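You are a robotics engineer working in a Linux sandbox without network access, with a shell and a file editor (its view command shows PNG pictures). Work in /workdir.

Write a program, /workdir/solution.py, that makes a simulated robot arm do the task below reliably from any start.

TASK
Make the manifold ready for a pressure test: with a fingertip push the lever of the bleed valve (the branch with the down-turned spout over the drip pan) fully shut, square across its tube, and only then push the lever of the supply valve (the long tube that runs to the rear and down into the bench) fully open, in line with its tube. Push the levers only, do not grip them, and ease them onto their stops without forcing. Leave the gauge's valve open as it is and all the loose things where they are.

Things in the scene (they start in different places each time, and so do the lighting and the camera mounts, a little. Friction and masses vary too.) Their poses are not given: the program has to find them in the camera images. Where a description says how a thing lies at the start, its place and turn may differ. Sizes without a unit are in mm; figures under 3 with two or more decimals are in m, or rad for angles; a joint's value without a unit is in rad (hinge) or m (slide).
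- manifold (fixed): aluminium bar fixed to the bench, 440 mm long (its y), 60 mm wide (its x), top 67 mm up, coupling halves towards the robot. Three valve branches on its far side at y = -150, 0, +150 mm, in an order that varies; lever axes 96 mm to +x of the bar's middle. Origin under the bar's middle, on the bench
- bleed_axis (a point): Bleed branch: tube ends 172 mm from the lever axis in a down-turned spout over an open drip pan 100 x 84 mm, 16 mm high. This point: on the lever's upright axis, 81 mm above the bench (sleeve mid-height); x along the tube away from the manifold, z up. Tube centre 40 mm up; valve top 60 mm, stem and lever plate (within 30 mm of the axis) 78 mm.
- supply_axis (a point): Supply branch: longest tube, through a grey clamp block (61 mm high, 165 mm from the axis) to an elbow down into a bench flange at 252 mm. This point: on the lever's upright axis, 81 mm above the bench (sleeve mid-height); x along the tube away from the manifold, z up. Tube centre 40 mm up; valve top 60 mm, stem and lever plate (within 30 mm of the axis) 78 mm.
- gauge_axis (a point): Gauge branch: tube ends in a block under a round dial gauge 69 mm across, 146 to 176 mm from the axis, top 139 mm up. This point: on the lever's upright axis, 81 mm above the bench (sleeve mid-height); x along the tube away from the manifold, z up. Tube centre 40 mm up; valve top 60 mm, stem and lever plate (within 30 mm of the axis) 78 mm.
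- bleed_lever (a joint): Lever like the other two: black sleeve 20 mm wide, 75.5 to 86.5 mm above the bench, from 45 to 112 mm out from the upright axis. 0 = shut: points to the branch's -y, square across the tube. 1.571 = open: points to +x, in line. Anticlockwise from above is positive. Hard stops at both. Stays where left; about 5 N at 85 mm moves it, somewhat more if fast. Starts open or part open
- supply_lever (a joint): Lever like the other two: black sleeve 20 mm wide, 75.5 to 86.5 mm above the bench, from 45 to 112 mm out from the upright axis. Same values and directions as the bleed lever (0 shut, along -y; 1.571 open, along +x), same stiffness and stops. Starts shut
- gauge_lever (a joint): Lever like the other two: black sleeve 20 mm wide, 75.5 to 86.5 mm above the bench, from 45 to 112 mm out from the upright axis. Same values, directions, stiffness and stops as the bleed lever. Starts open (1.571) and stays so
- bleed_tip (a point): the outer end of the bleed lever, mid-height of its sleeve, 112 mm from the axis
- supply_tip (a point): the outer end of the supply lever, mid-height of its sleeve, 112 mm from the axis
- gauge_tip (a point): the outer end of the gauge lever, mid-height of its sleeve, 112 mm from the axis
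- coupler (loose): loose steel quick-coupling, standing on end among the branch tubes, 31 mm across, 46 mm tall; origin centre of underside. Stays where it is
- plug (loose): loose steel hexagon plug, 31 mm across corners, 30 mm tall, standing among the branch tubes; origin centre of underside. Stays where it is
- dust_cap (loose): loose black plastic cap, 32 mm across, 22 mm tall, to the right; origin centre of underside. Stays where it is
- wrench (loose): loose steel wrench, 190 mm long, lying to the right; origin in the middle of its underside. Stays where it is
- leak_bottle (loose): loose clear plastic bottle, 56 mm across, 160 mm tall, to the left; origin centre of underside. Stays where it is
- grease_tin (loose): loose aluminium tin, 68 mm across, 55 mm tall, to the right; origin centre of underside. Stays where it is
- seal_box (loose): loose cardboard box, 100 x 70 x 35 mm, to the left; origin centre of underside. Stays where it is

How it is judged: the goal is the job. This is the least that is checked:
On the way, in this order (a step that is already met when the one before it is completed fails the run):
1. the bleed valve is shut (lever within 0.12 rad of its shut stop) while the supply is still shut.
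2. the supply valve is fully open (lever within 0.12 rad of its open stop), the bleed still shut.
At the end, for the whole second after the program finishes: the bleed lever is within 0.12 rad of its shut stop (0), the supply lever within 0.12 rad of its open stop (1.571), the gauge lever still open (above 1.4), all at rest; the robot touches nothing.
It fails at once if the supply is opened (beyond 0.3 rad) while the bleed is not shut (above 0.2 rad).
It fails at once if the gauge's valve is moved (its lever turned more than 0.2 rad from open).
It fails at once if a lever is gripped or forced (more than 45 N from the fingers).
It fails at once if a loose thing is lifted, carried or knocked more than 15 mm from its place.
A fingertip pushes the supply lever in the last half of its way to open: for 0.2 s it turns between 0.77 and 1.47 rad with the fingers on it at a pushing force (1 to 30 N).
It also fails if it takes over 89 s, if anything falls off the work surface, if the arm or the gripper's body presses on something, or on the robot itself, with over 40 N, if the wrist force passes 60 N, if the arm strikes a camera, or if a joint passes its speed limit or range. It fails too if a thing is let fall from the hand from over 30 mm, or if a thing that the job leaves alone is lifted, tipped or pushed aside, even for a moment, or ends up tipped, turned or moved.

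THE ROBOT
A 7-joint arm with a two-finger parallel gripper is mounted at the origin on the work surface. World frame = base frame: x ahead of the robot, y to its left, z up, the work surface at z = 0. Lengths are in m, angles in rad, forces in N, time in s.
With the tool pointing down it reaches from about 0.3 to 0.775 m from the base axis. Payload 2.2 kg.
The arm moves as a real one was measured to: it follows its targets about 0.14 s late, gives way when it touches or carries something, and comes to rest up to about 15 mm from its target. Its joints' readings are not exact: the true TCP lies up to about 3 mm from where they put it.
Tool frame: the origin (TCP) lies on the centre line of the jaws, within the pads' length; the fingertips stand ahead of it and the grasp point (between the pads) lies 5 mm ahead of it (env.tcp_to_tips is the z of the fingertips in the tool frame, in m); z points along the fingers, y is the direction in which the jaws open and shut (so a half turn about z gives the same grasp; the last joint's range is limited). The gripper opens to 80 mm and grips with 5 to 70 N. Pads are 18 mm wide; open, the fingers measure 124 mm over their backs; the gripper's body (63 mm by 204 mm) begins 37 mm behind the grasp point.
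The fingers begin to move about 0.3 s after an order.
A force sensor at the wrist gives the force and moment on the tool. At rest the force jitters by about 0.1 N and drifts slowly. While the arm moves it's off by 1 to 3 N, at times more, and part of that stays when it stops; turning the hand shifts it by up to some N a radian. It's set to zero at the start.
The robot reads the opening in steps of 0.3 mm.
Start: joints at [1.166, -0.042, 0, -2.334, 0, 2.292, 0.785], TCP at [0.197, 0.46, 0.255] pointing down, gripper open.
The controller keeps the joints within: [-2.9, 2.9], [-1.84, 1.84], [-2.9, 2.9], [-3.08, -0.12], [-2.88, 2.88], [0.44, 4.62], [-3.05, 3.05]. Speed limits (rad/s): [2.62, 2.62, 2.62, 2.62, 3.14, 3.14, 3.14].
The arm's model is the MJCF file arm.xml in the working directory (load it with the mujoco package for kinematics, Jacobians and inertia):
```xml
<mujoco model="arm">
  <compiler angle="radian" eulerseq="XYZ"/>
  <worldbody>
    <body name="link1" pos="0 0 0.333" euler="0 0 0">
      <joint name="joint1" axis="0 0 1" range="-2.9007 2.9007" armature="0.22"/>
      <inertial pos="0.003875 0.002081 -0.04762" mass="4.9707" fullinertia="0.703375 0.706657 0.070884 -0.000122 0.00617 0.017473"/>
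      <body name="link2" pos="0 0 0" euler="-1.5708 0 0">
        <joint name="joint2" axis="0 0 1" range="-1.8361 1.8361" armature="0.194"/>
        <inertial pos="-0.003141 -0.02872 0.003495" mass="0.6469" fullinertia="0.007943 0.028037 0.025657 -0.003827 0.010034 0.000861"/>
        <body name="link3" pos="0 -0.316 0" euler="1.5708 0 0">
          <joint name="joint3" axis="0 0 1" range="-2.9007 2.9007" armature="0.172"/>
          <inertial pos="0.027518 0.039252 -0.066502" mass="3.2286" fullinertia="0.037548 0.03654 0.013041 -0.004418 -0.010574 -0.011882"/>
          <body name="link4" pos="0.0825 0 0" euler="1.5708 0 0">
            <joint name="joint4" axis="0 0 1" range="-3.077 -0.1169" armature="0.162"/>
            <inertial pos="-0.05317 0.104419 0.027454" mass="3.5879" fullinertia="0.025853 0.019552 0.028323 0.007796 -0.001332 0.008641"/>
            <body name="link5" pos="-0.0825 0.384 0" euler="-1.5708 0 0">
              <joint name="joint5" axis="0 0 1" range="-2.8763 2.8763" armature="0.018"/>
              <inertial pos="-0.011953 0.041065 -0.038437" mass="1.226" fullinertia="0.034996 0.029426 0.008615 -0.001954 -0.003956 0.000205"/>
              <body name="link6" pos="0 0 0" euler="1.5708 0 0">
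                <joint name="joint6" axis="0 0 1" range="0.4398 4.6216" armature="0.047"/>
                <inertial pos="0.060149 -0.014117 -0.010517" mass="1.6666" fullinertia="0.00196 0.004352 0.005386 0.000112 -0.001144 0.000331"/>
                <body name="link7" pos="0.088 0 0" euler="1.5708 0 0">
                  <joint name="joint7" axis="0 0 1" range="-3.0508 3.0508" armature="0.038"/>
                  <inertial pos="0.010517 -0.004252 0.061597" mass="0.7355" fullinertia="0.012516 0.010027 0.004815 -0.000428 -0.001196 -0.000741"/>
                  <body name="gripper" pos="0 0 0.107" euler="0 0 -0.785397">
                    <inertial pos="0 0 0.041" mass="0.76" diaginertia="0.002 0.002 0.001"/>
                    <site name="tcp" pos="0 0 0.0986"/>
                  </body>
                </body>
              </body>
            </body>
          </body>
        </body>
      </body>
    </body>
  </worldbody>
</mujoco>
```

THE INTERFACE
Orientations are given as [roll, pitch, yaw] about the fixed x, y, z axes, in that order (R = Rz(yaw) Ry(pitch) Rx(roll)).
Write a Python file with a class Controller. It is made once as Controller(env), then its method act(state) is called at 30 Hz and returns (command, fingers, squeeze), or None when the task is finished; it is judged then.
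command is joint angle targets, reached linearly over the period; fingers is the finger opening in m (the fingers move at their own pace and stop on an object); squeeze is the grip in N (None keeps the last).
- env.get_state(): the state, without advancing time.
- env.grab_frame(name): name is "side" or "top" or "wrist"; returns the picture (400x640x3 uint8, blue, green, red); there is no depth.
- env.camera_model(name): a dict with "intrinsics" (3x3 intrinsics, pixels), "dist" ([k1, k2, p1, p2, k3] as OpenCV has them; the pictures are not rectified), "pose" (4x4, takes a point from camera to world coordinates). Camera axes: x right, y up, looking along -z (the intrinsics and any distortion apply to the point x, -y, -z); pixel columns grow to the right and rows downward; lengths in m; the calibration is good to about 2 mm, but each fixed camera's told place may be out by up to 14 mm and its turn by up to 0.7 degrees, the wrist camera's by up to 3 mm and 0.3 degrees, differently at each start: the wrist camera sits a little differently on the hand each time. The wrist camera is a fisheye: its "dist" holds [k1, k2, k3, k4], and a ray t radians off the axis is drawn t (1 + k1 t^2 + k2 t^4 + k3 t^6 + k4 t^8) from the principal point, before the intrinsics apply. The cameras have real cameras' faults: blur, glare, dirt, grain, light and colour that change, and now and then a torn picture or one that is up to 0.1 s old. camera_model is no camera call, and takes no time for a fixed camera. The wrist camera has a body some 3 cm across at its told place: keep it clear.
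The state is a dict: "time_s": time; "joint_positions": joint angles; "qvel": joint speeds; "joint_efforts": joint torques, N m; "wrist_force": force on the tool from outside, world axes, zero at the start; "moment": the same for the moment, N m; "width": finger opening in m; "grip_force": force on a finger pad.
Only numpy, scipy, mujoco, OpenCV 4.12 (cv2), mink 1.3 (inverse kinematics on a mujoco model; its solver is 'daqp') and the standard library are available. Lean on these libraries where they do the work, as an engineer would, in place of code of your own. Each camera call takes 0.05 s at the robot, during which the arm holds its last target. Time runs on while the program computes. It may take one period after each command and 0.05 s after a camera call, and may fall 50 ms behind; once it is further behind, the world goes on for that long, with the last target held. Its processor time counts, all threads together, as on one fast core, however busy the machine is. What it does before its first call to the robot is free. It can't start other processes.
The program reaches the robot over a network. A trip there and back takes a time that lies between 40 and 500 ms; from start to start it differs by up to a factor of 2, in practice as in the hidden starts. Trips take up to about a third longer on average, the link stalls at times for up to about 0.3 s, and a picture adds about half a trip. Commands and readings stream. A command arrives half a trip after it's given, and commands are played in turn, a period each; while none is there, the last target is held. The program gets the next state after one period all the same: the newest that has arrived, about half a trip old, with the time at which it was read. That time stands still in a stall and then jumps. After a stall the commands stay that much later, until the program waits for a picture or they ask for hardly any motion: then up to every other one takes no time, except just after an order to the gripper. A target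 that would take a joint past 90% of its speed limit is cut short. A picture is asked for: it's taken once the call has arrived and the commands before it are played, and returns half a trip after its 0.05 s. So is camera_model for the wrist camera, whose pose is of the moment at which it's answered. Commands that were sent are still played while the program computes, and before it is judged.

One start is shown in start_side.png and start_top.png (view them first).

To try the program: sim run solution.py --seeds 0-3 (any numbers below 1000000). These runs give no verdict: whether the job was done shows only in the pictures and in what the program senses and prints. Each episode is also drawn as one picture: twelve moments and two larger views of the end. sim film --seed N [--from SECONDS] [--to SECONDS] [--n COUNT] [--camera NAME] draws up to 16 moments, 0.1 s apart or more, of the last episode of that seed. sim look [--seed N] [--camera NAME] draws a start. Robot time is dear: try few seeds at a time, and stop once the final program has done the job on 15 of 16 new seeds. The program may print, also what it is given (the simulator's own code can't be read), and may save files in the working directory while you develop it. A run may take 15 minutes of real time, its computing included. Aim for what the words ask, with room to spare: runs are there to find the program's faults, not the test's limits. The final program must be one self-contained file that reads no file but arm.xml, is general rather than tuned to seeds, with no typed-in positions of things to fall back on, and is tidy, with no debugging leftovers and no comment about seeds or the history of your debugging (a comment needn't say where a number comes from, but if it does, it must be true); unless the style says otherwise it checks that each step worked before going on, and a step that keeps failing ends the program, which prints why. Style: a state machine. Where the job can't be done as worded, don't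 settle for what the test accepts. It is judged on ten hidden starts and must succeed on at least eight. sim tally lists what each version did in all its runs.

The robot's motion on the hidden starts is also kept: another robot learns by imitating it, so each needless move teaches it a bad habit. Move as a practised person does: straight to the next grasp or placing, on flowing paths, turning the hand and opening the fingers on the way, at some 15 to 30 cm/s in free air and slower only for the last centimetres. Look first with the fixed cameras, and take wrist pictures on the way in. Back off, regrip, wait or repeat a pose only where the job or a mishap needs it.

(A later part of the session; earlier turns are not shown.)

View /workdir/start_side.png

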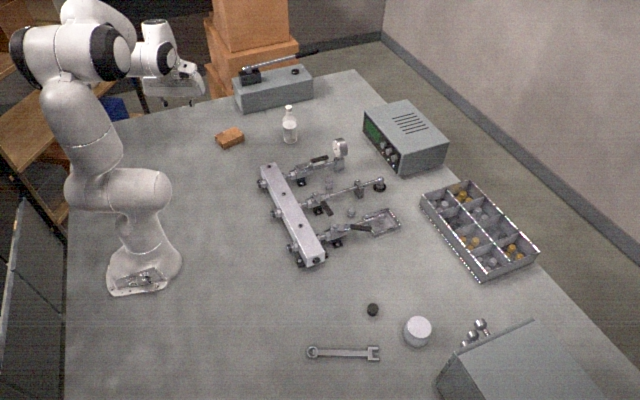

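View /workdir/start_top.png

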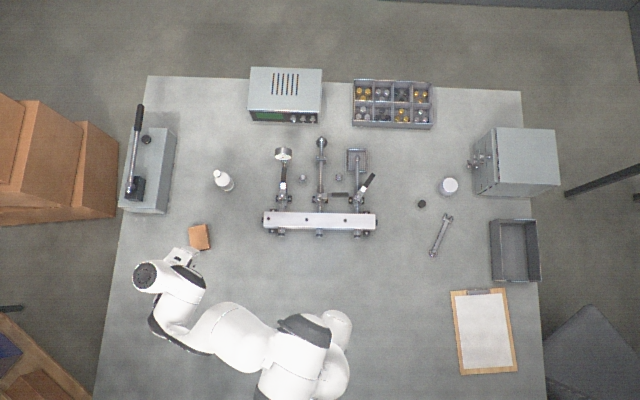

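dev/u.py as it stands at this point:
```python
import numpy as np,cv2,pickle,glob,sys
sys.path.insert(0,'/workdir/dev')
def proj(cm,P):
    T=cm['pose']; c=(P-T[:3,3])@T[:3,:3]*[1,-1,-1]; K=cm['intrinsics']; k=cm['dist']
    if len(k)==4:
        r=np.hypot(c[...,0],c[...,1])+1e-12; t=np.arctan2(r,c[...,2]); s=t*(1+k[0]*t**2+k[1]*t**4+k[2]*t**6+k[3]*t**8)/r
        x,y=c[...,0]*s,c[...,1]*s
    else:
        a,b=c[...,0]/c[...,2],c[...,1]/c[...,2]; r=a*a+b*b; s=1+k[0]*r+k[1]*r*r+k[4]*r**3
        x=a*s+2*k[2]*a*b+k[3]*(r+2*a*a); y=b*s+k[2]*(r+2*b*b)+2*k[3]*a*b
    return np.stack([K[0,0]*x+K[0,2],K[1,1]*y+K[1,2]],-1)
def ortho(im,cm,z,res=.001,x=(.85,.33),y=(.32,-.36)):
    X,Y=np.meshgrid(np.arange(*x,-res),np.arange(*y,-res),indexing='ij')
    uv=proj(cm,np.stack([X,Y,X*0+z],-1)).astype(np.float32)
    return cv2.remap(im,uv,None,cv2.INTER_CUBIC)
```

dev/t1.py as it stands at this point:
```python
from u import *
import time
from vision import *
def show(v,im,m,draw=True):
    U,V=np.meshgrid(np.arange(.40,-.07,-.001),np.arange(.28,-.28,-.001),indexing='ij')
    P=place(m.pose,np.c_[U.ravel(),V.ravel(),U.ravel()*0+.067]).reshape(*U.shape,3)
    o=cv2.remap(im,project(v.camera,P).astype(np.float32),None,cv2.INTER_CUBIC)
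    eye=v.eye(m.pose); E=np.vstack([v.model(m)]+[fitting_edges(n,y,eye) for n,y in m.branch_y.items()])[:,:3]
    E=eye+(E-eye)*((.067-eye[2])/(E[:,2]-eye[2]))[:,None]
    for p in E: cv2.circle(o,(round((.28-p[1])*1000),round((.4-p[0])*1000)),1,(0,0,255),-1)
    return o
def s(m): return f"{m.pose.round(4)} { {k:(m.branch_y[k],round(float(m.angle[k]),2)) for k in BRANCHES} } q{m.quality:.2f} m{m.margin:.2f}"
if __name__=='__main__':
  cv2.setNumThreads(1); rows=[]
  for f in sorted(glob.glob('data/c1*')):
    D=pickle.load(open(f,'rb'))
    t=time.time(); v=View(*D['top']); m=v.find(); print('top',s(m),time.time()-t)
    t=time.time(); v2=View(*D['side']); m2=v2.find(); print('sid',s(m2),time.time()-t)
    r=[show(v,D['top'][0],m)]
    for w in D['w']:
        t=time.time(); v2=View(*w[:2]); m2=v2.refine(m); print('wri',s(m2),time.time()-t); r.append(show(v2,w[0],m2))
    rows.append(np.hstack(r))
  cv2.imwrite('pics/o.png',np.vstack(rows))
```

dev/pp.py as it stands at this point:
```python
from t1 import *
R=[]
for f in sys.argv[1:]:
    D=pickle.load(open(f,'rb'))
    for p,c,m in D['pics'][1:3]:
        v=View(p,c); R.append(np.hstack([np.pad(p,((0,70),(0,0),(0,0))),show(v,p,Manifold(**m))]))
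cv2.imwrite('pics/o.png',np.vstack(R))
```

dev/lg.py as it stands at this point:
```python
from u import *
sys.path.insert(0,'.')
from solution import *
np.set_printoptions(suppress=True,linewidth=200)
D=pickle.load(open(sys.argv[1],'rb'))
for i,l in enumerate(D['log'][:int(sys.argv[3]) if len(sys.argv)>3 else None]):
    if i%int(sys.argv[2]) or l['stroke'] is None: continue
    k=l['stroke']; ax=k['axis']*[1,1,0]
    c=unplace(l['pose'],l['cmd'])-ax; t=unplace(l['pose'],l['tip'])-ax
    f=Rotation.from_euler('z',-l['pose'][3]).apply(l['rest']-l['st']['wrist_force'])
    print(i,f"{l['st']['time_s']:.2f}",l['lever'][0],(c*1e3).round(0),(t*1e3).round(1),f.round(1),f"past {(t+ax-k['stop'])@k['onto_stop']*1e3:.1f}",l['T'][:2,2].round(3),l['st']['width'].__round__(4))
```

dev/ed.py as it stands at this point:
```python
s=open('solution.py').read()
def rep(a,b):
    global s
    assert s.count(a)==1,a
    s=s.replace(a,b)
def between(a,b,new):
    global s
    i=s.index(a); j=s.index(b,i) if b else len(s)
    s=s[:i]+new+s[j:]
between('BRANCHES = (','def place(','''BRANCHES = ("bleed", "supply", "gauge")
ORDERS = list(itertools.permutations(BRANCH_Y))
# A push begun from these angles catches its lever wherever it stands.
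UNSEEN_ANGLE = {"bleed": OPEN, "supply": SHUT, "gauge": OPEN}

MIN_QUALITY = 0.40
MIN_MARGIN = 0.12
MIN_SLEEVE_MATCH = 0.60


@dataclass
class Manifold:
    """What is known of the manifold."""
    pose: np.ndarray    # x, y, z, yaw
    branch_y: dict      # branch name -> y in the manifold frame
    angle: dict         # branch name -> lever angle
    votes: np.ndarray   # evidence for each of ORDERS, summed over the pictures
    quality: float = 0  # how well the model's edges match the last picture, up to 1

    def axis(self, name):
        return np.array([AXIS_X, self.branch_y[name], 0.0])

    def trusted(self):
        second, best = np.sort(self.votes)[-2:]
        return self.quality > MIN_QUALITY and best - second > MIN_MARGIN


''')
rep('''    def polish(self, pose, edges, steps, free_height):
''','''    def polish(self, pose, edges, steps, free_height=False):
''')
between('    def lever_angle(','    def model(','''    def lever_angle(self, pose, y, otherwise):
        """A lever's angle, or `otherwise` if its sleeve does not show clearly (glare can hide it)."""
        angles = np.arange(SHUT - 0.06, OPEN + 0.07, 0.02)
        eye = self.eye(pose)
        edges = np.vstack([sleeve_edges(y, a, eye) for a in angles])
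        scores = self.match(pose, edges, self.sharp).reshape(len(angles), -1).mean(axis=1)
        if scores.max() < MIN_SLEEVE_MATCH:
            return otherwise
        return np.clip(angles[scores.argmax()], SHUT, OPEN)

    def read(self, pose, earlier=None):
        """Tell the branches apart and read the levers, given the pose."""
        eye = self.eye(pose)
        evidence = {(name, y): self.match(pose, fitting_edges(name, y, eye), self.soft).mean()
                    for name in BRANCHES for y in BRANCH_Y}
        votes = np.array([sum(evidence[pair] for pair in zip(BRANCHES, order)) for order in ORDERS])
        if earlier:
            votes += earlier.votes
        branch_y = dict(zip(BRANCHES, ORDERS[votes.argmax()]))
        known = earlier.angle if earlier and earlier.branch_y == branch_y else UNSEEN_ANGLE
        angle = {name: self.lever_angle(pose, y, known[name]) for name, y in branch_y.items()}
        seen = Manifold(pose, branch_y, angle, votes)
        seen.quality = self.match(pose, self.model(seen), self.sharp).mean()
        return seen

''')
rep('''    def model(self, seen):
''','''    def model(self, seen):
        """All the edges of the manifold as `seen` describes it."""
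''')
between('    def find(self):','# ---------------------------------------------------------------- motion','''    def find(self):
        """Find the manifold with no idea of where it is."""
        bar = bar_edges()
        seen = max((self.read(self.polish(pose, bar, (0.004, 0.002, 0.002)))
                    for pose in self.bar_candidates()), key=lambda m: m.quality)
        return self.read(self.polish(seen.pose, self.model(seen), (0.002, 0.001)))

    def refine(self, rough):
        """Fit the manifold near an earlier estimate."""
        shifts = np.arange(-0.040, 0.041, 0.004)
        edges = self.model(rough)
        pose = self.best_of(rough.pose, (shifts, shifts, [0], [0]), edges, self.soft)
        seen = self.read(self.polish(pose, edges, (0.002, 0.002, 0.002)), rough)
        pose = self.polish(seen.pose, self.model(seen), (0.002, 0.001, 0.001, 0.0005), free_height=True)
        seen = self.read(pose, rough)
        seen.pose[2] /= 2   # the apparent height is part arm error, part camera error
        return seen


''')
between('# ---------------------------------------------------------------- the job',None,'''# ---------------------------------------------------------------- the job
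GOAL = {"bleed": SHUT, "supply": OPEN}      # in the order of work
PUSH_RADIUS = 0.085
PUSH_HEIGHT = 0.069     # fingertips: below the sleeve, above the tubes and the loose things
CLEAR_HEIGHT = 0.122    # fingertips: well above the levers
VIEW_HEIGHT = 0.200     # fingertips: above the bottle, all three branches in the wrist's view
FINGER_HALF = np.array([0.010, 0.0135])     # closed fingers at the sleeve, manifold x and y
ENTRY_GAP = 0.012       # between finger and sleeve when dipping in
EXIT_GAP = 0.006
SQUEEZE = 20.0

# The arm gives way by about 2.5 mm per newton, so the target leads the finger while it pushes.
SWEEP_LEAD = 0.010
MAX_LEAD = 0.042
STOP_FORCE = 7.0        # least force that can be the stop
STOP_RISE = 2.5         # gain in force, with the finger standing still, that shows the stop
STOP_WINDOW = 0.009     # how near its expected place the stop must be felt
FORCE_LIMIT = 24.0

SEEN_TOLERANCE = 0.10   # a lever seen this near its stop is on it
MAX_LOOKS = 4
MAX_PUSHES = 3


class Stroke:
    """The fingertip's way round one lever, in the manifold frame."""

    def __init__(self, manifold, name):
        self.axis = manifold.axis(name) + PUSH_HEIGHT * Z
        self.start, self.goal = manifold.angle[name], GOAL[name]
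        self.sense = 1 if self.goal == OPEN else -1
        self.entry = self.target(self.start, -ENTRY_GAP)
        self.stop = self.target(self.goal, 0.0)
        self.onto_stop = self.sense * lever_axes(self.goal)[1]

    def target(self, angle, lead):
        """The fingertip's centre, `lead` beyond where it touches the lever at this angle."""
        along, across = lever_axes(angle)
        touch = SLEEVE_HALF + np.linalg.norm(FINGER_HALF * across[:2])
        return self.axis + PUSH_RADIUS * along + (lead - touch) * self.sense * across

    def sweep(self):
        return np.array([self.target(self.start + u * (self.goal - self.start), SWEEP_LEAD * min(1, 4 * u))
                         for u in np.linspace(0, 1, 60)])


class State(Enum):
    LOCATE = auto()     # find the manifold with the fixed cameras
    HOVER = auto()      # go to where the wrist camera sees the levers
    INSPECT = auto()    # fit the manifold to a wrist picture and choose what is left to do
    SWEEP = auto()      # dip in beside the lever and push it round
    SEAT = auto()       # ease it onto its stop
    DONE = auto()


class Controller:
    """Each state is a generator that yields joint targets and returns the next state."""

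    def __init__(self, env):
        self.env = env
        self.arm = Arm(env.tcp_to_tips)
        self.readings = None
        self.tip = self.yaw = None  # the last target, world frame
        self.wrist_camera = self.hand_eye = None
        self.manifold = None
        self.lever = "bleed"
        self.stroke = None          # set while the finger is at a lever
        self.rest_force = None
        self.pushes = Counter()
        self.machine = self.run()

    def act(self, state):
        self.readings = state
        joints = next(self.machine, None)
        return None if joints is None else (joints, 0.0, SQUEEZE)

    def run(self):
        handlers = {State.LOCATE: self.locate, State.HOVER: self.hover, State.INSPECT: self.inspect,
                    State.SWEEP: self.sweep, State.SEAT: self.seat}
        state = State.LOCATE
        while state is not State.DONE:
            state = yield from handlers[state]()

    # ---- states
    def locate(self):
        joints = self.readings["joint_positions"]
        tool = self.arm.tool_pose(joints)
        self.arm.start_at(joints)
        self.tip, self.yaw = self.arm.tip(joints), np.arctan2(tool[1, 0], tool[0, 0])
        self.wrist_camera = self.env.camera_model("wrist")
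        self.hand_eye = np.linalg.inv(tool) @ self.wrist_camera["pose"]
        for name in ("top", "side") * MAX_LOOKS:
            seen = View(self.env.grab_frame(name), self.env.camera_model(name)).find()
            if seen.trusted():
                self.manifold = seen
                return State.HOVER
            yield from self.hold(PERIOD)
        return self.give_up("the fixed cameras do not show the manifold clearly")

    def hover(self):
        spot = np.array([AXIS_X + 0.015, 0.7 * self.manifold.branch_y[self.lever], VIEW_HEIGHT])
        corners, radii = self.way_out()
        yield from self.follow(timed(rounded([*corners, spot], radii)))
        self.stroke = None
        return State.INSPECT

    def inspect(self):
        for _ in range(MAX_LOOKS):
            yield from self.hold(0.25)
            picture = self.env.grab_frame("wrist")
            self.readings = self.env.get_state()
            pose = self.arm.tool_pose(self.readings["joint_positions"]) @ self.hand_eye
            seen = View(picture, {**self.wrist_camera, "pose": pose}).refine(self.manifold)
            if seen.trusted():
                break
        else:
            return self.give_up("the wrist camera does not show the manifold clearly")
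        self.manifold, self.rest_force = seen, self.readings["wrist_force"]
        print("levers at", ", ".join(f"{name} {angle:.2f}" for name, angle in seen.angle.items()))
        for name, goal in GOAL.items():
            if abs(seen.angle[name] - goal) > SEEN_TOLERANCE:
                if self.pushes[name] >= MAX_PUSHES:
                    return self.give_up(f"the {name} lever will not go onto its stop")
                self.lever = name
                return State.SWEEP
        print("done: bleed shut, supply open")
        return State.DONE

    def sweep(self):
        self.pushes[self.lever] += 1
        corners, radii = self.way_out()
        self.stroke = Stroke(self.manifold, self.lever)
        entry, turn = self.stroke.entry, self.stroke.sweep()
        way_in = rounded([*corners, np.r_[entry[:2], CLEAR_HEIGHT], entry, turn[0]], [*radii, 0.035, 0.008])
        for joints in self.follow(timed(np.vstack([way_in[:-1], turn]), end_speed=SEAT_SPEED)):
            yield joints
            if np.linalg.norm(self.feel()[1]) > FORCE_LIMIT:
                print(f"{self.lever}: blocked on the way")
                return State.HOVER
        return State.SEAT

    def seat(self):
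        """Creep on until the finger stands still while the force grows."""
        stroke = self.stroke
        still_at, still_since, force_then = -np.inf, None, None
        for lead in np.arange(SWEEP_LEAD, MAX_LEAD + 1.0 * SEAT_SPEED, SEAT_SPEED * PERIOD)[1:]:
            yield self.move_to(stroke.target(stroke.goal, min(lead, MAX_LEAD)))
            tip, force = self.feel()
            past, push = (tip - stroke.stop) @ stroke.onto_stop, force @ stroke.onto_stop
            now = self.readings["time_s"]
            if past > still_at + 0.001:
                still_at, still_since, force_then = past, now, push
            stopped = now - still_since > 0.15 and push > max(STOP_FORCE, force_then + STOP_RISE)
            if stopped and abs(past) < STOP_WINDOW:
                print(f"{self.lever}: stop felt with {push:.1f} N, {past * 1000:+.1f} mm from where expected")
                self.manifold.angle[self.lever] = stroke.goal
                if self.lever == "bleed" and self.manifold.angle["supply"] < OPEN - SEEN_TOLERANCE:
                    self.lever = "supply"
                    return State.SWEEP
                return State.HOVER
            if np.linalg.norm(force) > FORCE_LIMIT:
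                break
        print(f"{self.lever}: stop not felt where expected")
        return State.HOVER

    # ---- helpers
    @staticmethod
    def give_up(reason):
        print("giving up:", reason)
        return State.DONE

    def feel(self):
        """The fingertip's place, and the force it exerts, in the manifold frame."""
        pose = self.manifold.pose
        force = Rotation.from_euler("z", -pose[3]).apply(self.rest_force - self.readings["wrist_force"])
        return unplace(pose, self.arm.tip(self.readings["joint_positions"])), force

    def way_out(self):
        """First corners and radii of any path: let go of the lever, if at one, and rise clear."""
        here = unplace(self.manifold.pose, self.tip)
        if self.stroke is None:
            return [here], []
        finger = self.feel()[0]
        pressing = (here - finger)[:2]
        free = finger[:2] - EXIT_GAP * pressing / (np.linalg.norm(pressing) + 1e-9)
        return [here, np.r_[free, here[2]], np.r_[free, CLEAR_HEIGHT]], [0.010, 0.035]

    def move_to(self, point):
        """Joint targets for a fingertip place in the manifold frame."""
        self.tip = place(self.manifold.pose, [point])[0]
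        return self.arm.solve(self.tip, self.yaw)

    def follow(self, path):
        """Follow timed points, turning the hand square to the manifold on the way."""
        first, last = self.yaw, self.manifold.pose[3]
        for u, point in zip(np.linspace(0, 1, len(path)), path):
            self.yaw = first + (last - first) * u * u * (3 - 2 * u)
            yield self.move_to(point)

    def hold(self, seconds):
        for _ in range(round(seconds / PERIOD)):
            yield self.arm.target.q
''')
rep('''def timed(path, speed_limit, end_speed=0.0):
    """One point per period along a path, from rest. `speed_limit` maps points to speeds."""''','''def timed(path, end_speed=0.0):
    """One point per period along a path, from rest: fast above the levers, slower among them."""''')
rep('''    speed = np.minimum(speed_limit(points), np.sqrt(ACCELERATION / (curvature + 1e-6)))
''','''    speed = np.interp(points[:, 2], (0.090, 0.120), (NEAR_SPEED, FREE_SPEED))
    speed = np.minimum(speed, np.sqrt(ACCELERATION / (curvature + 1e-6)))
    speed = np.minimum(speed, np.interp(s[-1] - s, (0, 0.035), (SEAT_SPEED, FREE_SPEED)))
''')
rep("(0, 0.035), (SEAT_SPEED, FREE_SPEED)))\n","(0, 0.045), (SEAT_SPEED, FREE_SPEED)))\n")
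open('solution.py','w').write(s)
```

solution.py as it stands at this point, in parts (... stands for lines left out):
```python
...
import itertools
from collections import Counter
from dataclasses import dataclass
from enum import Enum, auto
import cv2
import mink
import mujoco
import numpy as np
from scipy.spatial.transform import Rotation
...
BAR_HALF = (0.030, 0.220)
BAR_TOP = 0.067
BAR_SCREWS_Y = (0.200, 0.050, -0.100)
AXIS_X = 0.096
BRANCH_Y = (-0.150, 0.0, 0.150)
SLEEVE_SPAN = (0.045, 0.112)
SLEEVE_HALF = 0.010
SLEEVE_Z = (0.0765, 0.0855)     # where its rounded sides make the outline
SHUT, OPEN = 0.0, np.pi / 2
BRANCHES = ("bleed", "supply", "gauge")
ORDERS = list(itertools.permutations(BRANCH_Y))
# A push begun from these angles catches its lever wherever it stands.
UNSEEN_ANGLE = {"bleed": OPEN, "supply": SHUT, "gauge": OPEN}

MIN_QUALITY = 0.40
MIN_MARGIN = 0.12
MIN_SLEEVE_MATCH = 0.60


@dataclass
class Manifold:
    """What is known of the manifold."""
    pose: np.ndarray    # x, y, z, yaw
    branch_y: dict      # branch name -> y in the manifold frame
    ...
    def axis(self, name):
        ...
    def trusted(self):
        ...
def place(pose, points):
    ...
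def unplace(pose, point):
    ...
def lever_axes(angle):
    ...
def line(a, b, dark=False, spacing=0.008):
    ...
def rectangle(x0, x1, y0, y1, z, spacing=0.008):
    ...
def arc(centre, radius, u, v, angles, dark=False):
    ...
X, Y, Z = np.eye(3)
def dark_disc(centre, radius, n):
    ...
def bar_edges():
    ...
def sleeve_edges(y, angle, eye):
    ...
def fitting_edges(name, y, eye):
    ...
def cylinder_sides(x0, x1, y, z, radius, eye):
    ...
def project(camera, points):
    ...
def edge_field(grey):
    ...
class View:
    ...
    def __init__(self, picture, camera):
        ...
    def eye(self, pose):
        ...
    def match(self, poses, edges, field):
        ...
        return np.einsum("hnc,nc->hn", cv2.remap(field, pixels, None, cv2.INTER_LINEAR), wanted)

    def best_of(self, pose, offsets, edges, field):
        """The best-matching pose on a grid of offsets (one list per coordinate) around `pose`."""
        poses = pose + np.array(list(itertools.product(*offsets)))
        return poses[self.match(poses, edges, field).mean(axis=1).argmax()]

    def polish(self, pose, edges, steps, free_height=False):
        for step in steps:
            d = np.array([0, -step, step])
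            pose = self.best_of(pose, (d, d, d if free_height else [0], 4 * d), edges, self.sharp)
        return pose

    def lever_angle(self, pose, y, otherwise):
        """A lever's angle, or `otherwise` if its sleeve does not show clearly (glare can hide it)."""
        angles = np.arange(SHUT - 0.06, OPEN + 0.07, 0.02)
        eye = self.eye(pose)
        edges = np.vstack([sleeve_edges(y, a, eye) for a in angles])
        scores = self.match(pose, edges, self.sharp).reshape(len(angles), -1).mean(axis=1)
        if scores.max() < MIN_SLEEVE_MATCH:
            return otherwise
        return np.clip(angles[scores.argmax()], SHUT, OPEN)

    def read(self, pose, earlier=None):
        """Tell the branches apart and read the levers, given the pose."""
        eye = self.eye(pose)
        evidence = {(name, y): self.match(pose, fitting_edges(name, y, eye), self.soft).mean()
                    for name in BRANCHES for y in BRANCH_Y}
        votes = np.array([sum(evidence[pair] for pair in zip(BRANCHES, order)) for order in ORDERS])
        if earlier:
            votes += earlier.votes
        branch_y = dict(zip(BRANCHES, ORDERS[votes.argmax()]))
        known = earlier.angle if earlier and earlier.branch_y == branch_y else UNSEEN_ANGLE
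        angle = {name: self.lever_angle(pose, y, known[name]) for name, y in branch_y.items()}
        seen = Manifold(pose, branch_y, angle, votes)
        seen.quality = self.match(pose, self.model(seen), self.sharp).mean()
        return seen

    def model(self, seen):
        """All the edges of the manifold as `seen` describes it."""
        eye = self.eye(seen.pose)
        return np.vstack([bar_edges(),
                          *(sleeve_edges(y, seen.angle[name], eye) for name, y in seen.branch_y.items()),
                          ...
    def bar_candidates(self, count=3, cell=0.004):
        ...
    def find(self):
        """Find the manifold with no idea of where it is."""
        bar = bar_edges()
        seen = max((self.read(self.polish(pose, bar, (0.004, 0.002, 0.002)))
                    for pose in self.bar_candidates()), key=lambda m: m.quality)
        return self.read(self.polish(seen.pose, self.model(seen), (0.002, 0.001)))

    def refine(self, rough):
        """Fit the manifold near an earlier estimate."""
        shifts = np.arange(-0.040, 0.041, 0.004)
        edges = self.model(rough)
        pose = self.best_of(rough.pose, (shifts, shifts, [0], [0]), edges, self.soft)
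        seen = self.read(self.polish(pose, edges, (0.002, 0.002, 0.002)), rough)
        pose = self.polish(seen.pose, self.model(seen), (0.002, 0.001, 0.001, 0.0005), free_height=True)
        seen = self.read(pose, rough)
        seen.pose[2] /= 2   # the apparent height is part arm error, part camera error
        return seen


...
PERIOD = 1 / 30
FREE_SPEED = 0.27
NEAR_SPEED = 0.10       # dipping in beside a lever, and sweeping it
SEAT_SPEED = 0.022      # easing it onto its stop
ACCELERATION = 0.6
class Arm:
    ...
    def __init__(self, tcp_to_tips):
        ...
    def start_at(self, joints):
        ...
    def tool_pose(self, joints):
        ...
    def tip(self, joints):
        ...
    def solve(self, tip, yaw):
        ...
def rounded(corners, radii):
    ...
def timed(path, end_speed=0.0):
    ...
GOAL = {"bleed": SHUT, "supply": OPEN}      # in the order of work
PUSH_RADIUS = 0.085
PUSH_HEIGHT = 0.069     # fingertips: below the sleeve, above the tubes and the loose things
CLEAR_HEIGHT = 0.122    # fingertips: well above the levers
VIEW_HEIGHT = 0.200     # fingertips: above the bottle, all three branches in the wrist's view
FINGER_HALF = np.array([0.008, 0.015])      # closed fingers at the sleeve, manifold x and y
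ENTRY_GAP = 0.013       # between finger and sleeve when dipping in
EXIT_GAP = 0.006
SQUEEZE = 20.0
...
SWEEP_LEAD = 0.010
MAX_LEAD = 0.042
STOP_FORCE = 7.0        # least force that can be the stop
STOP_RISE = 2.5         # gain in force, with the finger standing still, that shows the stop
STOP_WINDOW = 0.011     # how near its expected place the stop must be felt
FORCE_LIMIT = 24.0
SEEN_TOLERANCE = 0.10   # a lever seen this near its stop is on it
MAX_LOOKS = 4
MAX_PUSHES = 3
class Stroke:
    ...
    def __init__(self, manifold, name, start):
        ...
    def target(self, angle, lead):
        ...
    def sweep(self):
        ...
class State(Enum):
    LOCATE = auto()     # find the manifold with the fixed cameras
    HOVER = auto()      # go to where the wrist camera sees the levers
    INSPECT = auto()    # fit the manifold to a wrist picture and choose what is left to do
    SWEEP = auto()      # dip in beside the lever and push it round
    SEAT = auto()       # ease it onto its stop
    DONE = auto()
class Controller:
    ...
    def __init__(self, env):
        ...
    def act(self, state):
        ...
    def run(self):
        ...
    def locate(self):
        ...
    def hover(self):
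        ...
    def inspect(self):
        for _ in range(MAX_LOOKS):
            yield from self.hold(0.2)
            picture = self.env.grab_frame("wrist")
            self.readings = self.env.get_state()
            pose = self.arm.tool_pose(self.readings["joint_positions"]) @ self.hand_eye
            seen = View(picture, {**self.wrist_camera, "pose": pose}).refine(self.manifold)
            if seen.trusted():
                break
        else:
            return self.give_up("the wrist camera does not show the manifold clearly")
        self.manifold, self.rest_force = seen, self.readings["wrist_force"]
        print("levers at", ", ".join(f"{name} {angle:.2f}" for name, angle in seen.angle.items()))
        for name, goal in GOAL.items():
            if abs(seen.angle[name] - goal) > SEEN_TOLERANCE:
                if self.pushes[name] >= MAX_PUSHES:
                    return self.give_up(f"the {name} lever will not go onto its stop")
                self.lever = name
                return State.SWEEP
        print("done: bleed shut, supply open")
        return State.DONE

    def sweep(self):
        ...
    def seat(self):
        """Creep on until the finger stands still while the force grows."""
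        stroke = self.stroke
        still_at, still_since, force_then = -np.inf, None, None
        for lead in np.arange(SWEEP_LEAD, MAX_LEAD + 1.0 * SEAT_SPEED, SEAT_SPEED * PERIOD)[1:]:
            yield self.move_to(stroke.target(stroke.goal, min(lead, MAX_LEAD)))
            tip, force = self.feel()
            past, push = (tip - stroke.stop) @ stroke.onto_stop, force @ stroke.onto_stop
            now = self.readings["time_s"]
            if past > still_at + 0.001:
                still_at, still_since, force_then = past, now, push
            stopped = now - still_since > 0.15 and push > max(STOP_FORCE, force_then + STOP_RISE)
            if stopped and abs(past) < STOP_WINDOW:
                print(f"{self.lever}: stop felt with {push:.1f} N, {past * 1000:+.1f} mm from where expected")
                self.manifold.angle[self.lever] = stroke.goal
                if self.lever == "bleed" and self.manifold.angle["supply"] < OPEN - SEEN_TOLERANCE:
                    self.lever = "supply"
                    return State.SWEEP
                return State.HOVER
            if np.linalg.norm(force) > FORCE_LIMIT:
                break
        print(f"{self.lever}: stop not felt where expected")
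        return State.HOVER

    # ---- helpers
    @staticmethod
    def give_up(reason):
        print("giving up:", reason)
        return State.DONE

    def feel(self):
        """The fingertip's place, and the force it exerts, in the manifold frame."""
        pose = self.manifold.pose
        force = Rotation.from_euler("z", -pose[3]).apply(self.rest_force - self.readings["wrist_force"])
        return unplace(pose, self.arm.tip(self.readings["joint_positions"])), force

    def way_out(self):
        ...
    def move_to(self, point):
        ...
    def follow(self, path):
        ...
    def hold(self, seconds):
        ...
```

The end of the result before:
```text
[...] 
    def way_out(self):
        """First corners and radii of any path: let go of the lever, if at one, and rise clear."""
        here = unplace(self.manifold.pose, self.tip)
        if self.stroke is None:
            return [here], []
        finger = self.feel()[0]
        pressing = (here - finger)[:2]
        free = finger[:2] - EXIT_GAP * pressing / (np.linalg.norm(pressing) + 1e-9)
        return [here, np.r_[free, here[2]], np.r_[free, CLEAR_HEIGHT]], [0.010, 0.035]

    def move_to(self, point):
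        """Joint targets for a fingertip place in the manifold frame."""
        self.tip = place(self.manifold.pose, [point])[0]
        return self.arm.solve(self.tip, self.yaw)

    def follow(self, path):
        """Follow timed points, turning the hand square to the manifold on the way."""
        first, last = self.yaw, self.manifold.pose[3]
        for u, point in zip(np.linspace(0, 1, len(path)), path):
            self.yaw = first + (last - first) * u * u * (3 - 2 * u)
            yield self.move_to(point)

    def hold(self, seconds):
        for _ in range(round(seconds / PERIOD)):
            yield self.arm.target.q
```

```bash
cd /workdir; cat > dev/pp.py <<'E'
from u import *
sys.path.insert(0,'.')
from solution import *
import t1
R=[]
for f in sys.argv[1:]:
    D=pickle.load(open(f,'rb'))
    for p,c,m in D['pics'][1:2]:
        v=View(p,c); m=Manifold(**m); R.append(np.hstack([np.pad(p,((0,70),(0,0),(0,0))),t1.show(v,p,m)]))
        eye=v.eye(m.pose)
        for n,y in m.branch_y.items():
            A=np.arange(0,1.6,.13); print(n,np.round([v.match(m.pose,sleeve_edges(y,a,eye),v.sharp).mean() for a in A],2))
cv2.imwrite('pics/o.png',np.vstack(R))
E
python dev/pp.py data/r_1799221327421069734.pkl data/r_1799221358218994163.pkl; python dev/lg.py data/r_1799221358218994163.pkl 2 | tail -55 | head -40
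```

View /workdir/pics/o.png

```text
bleed [-0.3  -0.13 -0.08  0.08  0.16  0.18 -0.01 -0.06  0.01  0.07  0.12 -0.09
 -0.05]
supply [ 0.62  0.16  0.41  0.24 -0.02 -0.31 -0.28  0.02  0.   -0.09 -0.09 -0.17
  0.61]
gauge [-0.16 -0.05 -0.    0.04  0.08  0.01 -0.01 -0.11 -0.17 -0.14  0.1   0.14
  0.95]
bleed [-0.29  0.03  0.04  0.05 -0.16 -0.16  0.06  0.11  0.12 -0.09  0.27  0.22
  0.31]
supply [ 0.37 -0.19  0.55  0.17 -0.02  0.07  0.04  0.04 -0.39 -0.24 -0.07  0.06
 -0.41]
gauge [-0.    0.02  0.02  0.06  0.01  0.03 -0.06 -0.08 -0.2  -0.08 -0.15 -0.17
  0.91]
292 11.39 s [ 81. -30.  69.] [ 20.4 -76.   70.3] [10.1  1.4 -2.7] past -51.0 [-0.025 -0.009] 0.0006
294 11.44 s [ 82. -25.  69.] [ 24.5 -73.6  70.3] [ 9.2  0.7 -2.6] past -48.6 [-0.026 -0.008] 0.0006
296 11.51 s [ 84. -22.  69.] [ 29.7 -70.   70.2] [ 9.6  1.5 -2.2] past -45.0 [-0.027 -0.007] 0.0006
298 11.60 s [ 84. -19.  69.] [ 36.  -64.4  70.1] [11.1  1.7 -3.7] past -39.4 [-0.03  -0.004] 0.0006
300 11.68 s [ 85. -17.  69.] [ 40.6 -59.8  70. ] [10.6  2.  -2.9] past -34.8 [-0.031 -0.002] 0.0006
302 11.74 s [ 85. -15.  69.] [ 45.  -56.2  69.9] [ 8.7  3.2 -2.7] past -31.2 [-0.03 -0.  ] 0.0006
304 11.82 s [ 85. -14.  69.] [ 50.5 -52.7  69.8] [ 7.   3.9 -1.3] past -27.7 [-0.027  0.001] 0.0006
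306 11.89 s [ 85. -12.  69.] [ 55.8 -48.8  69.6] [ 7.2  4.7 -1.7] past -23.8 [-0.024  0.001] 0.0006
308 11.96 s [ 85. -11.  69.] [ 59.9 -44.7  69.4] [ 6.4  5.3 -2.9] past -19.7 [-0.022  0.002] 0.0006
310 12.02 s [85. -9. 69.] [ 63.  -41.   69.3] [ 6.6  5.5 -2.1] past -16.0 [-0.019  0.002] 0.0006
312 12.08 s [85. -8. 69.] [ 65.9 -37.   69.1] [ 6.1  4.3 -2.3] past -12.0 [-0.017  0.001] 0.0006
314 12.15 s [85. -6. 69.] [ 68.2 -33.6  69. ] [ 4.7  4.6 -1.9] past -8.6 [-0.015  0.001] 0.0006
316 12.22 s [85. -5. 69.] [ 69.9 -30.9  68.9] [ 5.4  5.6 -2. ] past -5.9 [-0.013  0.001] 0.0006
318 12.27 s [85. -3. 69.] [ 70.6 -29.4  68.8] [ 9.3 11.6 -3.9] past -4.4 [-0.013  0.   ] 0.0006
320 12.33 s [85. -2. 69.] [ 70.7 -29.6  68.9] [ 6.1  7.6 -1.2] past -4.6 [-0.013 -0.001] 0.0006
322 12.41 s [85. -0. 69.] [ 70.7 -29.6  68.8] [ 6.3  7.3 -2.8] past -4.6 [-0.014 -0.001] 0.0006
324 12.48 s [85.  1. 69.] [ 70.6 -29.5  68.8] [ 6.5  7.8 -2.9] past -4.5 [-0.014 -0.001] 0.0006
326 12.55 s [85.  3. 69.] [ 70.6 -29.5  68.8] [ 6.8  8.4 -3.1] past -4.5 [-0.014 -0.001] 0.0006
328 12.62 s [85.  4. 69.] [ 70.6 -29.5  68.8] [ 6.8  9.4 -3.5] past -4.5 [-0.014 -0.001] 0.0006
330 12.69 s [85.  6. 69.] [ 70.6 -29.4  68.8] [ 7.4 10.1 -3.7] past -4.4 [-0.014 -0.002] 0.0006
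332 12.71 s [85.  7. 69.] [ 70.6 -29.4  68.8] [ 7.3 10.2 -3.6] past -4.4 [-0.014 -0.002] 0.0006
334 12.78 s [85.  8. 69.] [ 70.6 -29.4  68.8] [ 7.4 10.7 -4.1] past -4.4 [-0.014 -0.002] 0.0006
336 12.87 s [85. 10. 69.] [ 70.6 -29.3  68.8] [ 7.9 11.5 -4.4] past -4.3 [-0.014 -0.003] 0.0006
338 12.93 s [85. 11. 69.] [ 70.6 -29.3  68.8] [ 7.9 12.4 -4.8] past -4.3 [-0.014 -0.004] 0.0006
340 12.94 s [85. 13. 69.] [ 70.6 -29.3  68.8] [ 7.8 12.3 -4.8] past -4.3 [-0.014 -0.004] 0.0006
342 13.01 s [85. 14. 69.] [ 70.6 -29.3  68.8] [ 7.8 13.1 -4.6] past -4.3 [-0.014 -0.005] 0.0006
344 13.07 s [85. 16. 69.] [ 70.6 -29.3  68.9] [ 8.1 13.8 -4.4] past -4.3 [-0.014 -0.006] 0.0006
346 13.21 s [85. 16. 69.] [ 70.5 -29.2  68.9] [ 7.6 14.8 -3. ] past -4.2 [-0.013 -0.008] 0.0006
348 13.28 s [84. 14. 69.] [ 70.5 -29.2  68.9] [ 7.7 15.3 -3.1] past -4.2 [-0.013 -0.009] 0.0006
350 13.36 s [82.  9. 69.] [ 70.5 -29.2  69. ] [ 7.9 16.3 -3.1] past -4.2 [-0.013 -0.01 ] 0.0006
352 13.42 s [80.  2. 69.] [ 70.5 -29.2  69. ] [ 8.1 16.8 -3.4] past -4.2 [-0.013 -0.011] 0.0006
354 13.45 s [78. -4. 69.] [ 70.5 -29.2  69. ] [ 8.  17.2 -3.4] past -4.2 [-0.013 -0.012] 0.0006
356 13.52 s [ 76. -10.  69.] [ 70.5 -29.2  69. ] [ 8.2 18.  -3.1] past -4.2 [-0.013 -0.013] 0.0006
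358 13.62 s [ 74. -17.  69.] [ 70.5 -29.1  69. ] [ 8.4 18.4 -3.3] past -4.1 [-0.013 -0.015] 0.0006
360 13.68 s [ 72. -23.  69.] [ 70.5 -29.2  69.1] [ 8.1 18.5 -3. ] past -4.2 [-0.012 -0.016] 0.0006
362 13.74 s [ 71. -29.  69.] [ 70.5 -29.2  69.1] [ 8.2 17.7 -3.1] past -4.2 [-0.012 -0.016] 0.0006
364 13.81 s [ 69. -33.  72.] [ 70.5 -29.3  69.1] [ 7.7 15.3 -3. ] past -4.3 [-0.012 -0.016] 0.0006
366 13.88 s [ 69. -35.  77.] [ 70.5 -29.5  69.1] [ 7.6 12.8 -2.7] past -4.5 [-0.012 -0.016] 0.0006
368 13.95 s [ 69. -35.  83.] [ 70.4 -29.6  69.1] [ 6.7 10.2 -2.7] past -4.6 [-0.012 -0.017] 0.0006
370 14.01 s [ 69. -35.  90.] [ 70.4 -29.8  69. ] [ 5.9  8.2 -2.6] past -4.8 [-0.012 -0.017] 0.0006
```

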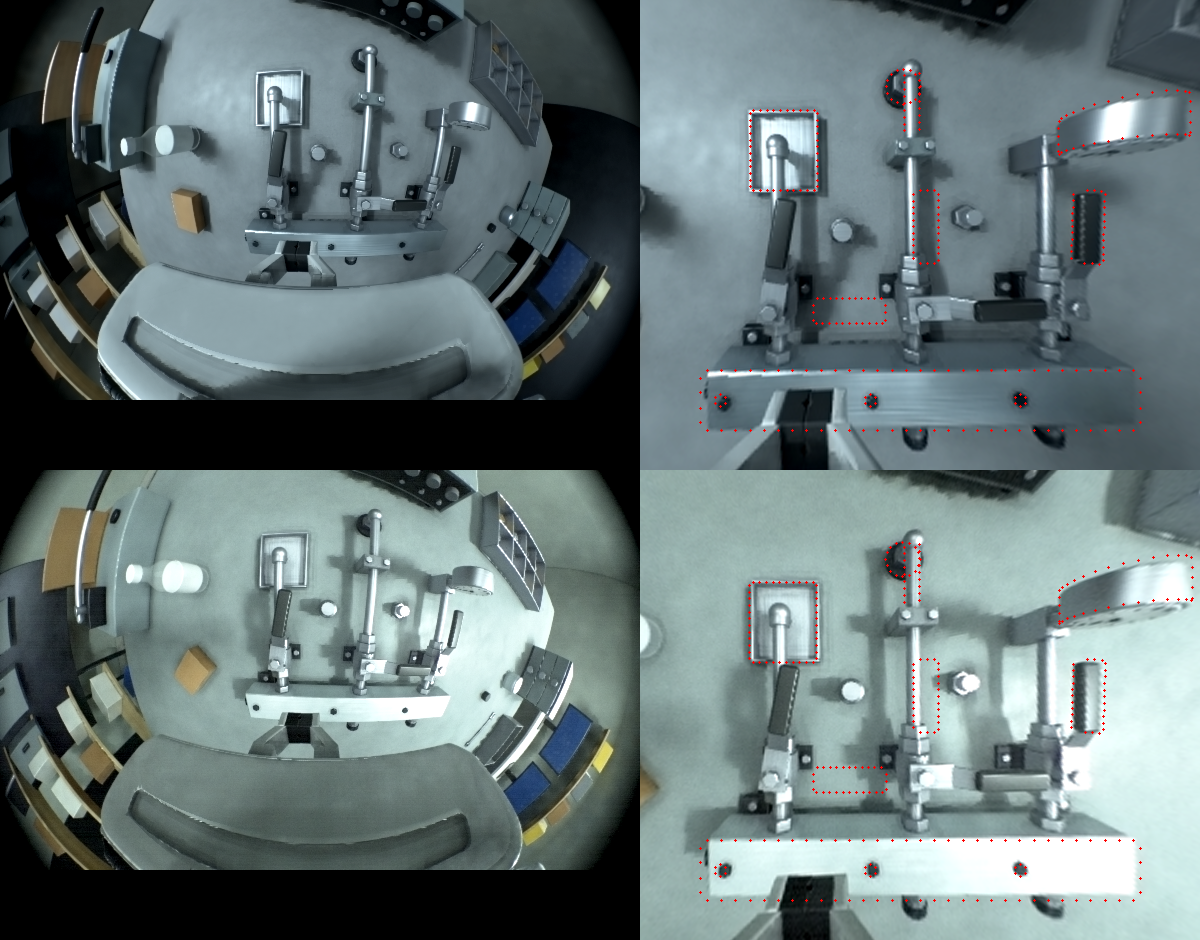

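```bash
cd /workdir; cat > dev/ed3.py <<'E'
exec(open('dev/ed.py').read().split("between('BRANCHES")[0])
between('    def polish(','    def read(','''    def polish(self, pose, edges, steps, free_height=False):
        """Climb to the best match with ever finer steps."""
        for step in steps:
            d = np.array([0, -step, step])
            for _ in range(5):
                before = pose
                pose = self.best_of(pose, (d, d, d if free_height else [0], 4 * d), edges, self.sharp)
                if np.array_equal(pose, before):
                    break
        return pose

    def sleeve_scores(self, pose, y):
        """For each of LEVER_ANGLES, how like a sleeve it looks: its outline, and darker than a shadow."""
        eye = self.eye(pose)
        edges = np.stack([sleeve_edges(y, a, eye) for a in LEVER_ANGLES])
        outline = self.match(pose, np.vstack(edges), self.sharp).reshape(len(edges), -1).mean(axis=1)
        inside = (edges[..., :3] + edges[..., :3].mean(axis=1, keepdims=True)) / 2
        pixels = project(self.camera, place(pose, np.vstack(inside)).reshape(inside.shape))
        shade = np.median(cv2.remap(self.grey, pixels.astype(np.float32), None, cv2.INTER_LINEAR), axis=1)
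        return outline * np.interp(shade / (np.median(shade) + 1), (0.55, 1.0), (1.0, 0.5))

    def lever_angle(self, pose, y, otherwise):
        """A lever's angle, or `otherwise` if its sleeve does not show clearly (glare can hide it)."""
        scores = self.sleeve_scores(pose, y)
        best = LEVER_ANGLES[scores.argmax()]
        rival = scores[np.abs(LEVER_ANGLES - best) > 0.2].max()
        if scores.max() < max(MIN_SLEEVE_MATCH, rival + MIN_SLEEVE_LEAD):
            return otherwise
        return np.clip(best, SHUT, OPEN)

''')
rep('MIN_SLEEVE_MATCH = 0.60\n','MIN_SLEEVE_MATCH = 0.55\nMIN_SLEEVE_LEAD = 0.15\n')
rep('BRANCHES = (','LEVER_ANGLES = np.arange(SHUT - 0.06, OPEN + 0.07, 0.02)\nBRANCHES = (')
rep("(0.004, 0.002, 0.002)","(0.004, 0.002)")
rep("self.polish(pose, edges, (0.002, 0.002, 0.002))","self.polish(pose, edges, (0.002,), free_height=True)")
rep("(0.002, 0.001, 0.001, 0.0005)","(0.002, 0.001, 0.0005)")
rep('''            stopped = now''','''            force_then = min(force_then, push)
            stopped = now''')
rep("still_at, still_since, force_then = -np.inf, None, None","still_at, still_since, force_then = -np.inf, 0.0, np.inf")
s=s.replace("force_then","least_push")
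rep('''        for name, goal in GOAL.items():
            if abs(seen.angle[name] - goal) > SEEN_TOLERANCE:
''','''        for name in GOAL:
            if self.needs_push(name):
''')
rep('''self.manifold.angle["supply"] < OPEN - SEEN_TOLERANCE:''','''self.needs_push("supply"):''')
rep('''    def feel(self):''','''    def needs_push(self, name):
        return not self.pushes[name] or abs(self.manifold.angle[name] - GOAL[name]) > SEEN_TOLERANCE

    def feel(self):''')
open('solution.py','w').write(s)
E
python dev/ed3.py; mv data/r_* old/
cat > dev/t5.py <<'E'
from u import *
sys.path.insert(0,'.')
import solution as S, copy, time
from solution import *
R=[]
for f in sorted(glob.glob('old/r_*')+glob.glob('data/r_*')):
    D=pickle.load(open(f,'rb')); P=[p[:2] for p in D['pics']]
    m=View(*P[0]).find(); m.angle=dict(UNSEEN_ANGLE)
    for k,p in enumerate([P[1],P[-1]]):
        t=time.time(); v=View(*p); m=v.refine(m); t=time.time()-t
        pose=m.pose*[1,1,2,1]; out=''
        for n,y in m.branch_y.items():
            sc=v.sleeve_scores(pose,y); b=LEVER_ANGLES[sc.argmax()]; out+=f" {n[0]} {b:5.2f} {sc.max():.2f}/{sc[abs(LEVER_ANGLES-b)>.2].max():.2f}"
        if k==0:
            r=[]
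            for n in GOAL:
                st=Stroke(m,n,0); r.append(max((unplace(m.pose,l['tip'])-st.stop)@st.onto_stop for l in D['log'] if l['lever']==n and l['stroke'] and l['tip'][2]<.075 and np.linalg.norm(unplace(m.pose,l['tip'])-st.stop)<.03)*1e3)
            R.append(r); out+=f' stops {np.round(r,1)}'
        print(k,pose.round(4),f'q{m.quality:.2f} t{t:.2f}',out)
        m.angle.update(GOAL)
print(np.mean(R,0),np.std(R,0))
E
OMP_NUM_THREADS=1 python dev/t5.py
```

```text
0 [ 0.4352 -0.0193 -0.007  -0.108 ] q0.58 t0.18  b  1.34 0.47/0.16 s -0.02 0.78/0.50 g  1.58 0.36/0.23 stops [-3.4 -4.1]
1 [ 0.4332 -0.0208 -0.0075 -0.118 ] q0.66 t0.14  b -0.02 0.41/0.14 s  1.58 0.69/0.15 g  1.54 0.61/0.24
0 [ 0.4551  0.1209 -0.005   0.18  ] q0.69 t0.14  b  1.10 0.72/0.23 s  0.00 0.84/0.04 g  1.58 0.87/0.43 stops [-1.9 -2.1]
1 [ 0.4536  0.1219 -0.0065  0.184 ] q0.59 t0.15  b  0.42 0.60/0.30 s  1.56 0.86/0.27 g  1.54 0.52/0.18
0 [ 0.4318 -0.0515 -0.0025 -0.116 ] q0.69 t0.13  b  1.06 0.79/0.13 s  0.00 0.83/0.21 g  1.56 0.63/0.08 stops [ 0.7 -1.9]
1 [ 0.4303 -0.0515 -0.0038 -0.12  ] q0.57 t0.13  b  0.02 0.23/0.15 s  1.56 0.85/0.04 g  1.60 0.95/0.27
0 [ 0.4264 -0.044  -0.003   0.062 ] q0.66 t0.13  b  1.34 0.69/0.11 s  0.00 0.71/0.16 g  1.58 0.93/0.45 stops [ 0.  -2.2]
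1 [ 0.4234 -0.045  -0.004   0.072 ] q0.77 t0.13  b  0.00 0.82/0.30 s  1.56 0.95/0.24 g  1.56 0.81/0.28
0 [ 0.4461  0.1091 -0.006  -0.038 ] q0.68 t0.12  b  1.24 0.74/0.50 s  0.44 0.34/0.20 g  1.50 0.90/0.09 stops [ 1.4 -2.1]
1 [ 0.4421  0.1061 -0.0065 -0.024 ] q0.62 t0.13  b  1.58 0.28/0.25 s  1.58 0.63/0.32 g  1.48 0.94/0.05
0 [ 0.4569  0.0544 -0.007  -0.228 ] q0.81 t0.16  b  1.56 0.95/0.12 s  0.00 0.90/0.01 g  1.56 0.81/0.33 stops [-0.2  0.1]
1 [ 0.4544  0.0569 -0.0085 -0.228 ] q0.63 t0.14  b  0.00 0.50/0.35 s  1.56 0.94/0.06 g  1.56 0.95/0.15
0 [ 0.4551  0.1204 -0.0055  0.18  ] q0.70 t0.16  b  1.10 0.71/0.33 s  0.00 0.85/0.04 g  1.58 0.87/0.47 stops [-2.  -1.6]
1 [ 0.4546  0.1239 -0.0062  0.178 ] q0.55 t0.15  b  0.40 0.46/0.29 s  1.56 0.88/0.25 g  1.56 0.50/0.17
0 [ 0.4515 -0.0335 -0.0045 -0.256 ] q0.61 t0.20  b  1.50 0.88/0.08 s  0.00 0.42/0.33 g  1.60 0.93/0.13 stops [-4.   2.9]
1 [ 0.449  -0.031  -0.0032 -0.246 ] q0.71 t0.15  b  0.00 0.89/0.39 s  1.58 0.90/0.11 g  1.56 0.60/0.28
0 [ 0.4424  0.0687 -0.006   0.26  ] q0.63 t0.18  b  1.40 0.54/0.15 s -0.02 0.68/0.66 g  1.52 0.93/0.13 stops [ 4.3 -1.8]
1 [ 0.4409  0.0692 -0.007   0.266 ] q0.70 t0.20  b -0.04 0.57/0.24 s  1.58 0.93/0.14 g  1.52 0.89/0.17
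0 [ 0.4244  0.1034 -0.0075  0.238 ] q0.76 t0.16  b  1.40 0.87/0.23 s  0.28 0.63/0.25 g  1.54 0.68/0.04 stops [-0.2 -0.4]
1 [ 0.4224  0.1044 -0.0082  0.242 ] q0.77 t0.19  b  0.00 0.77/0.26 s  1.58 0.94/0.18 g  1.54 0.77/0.04
[-0.51280155 -1.32099059] [2.30628671 1.77459325]
```

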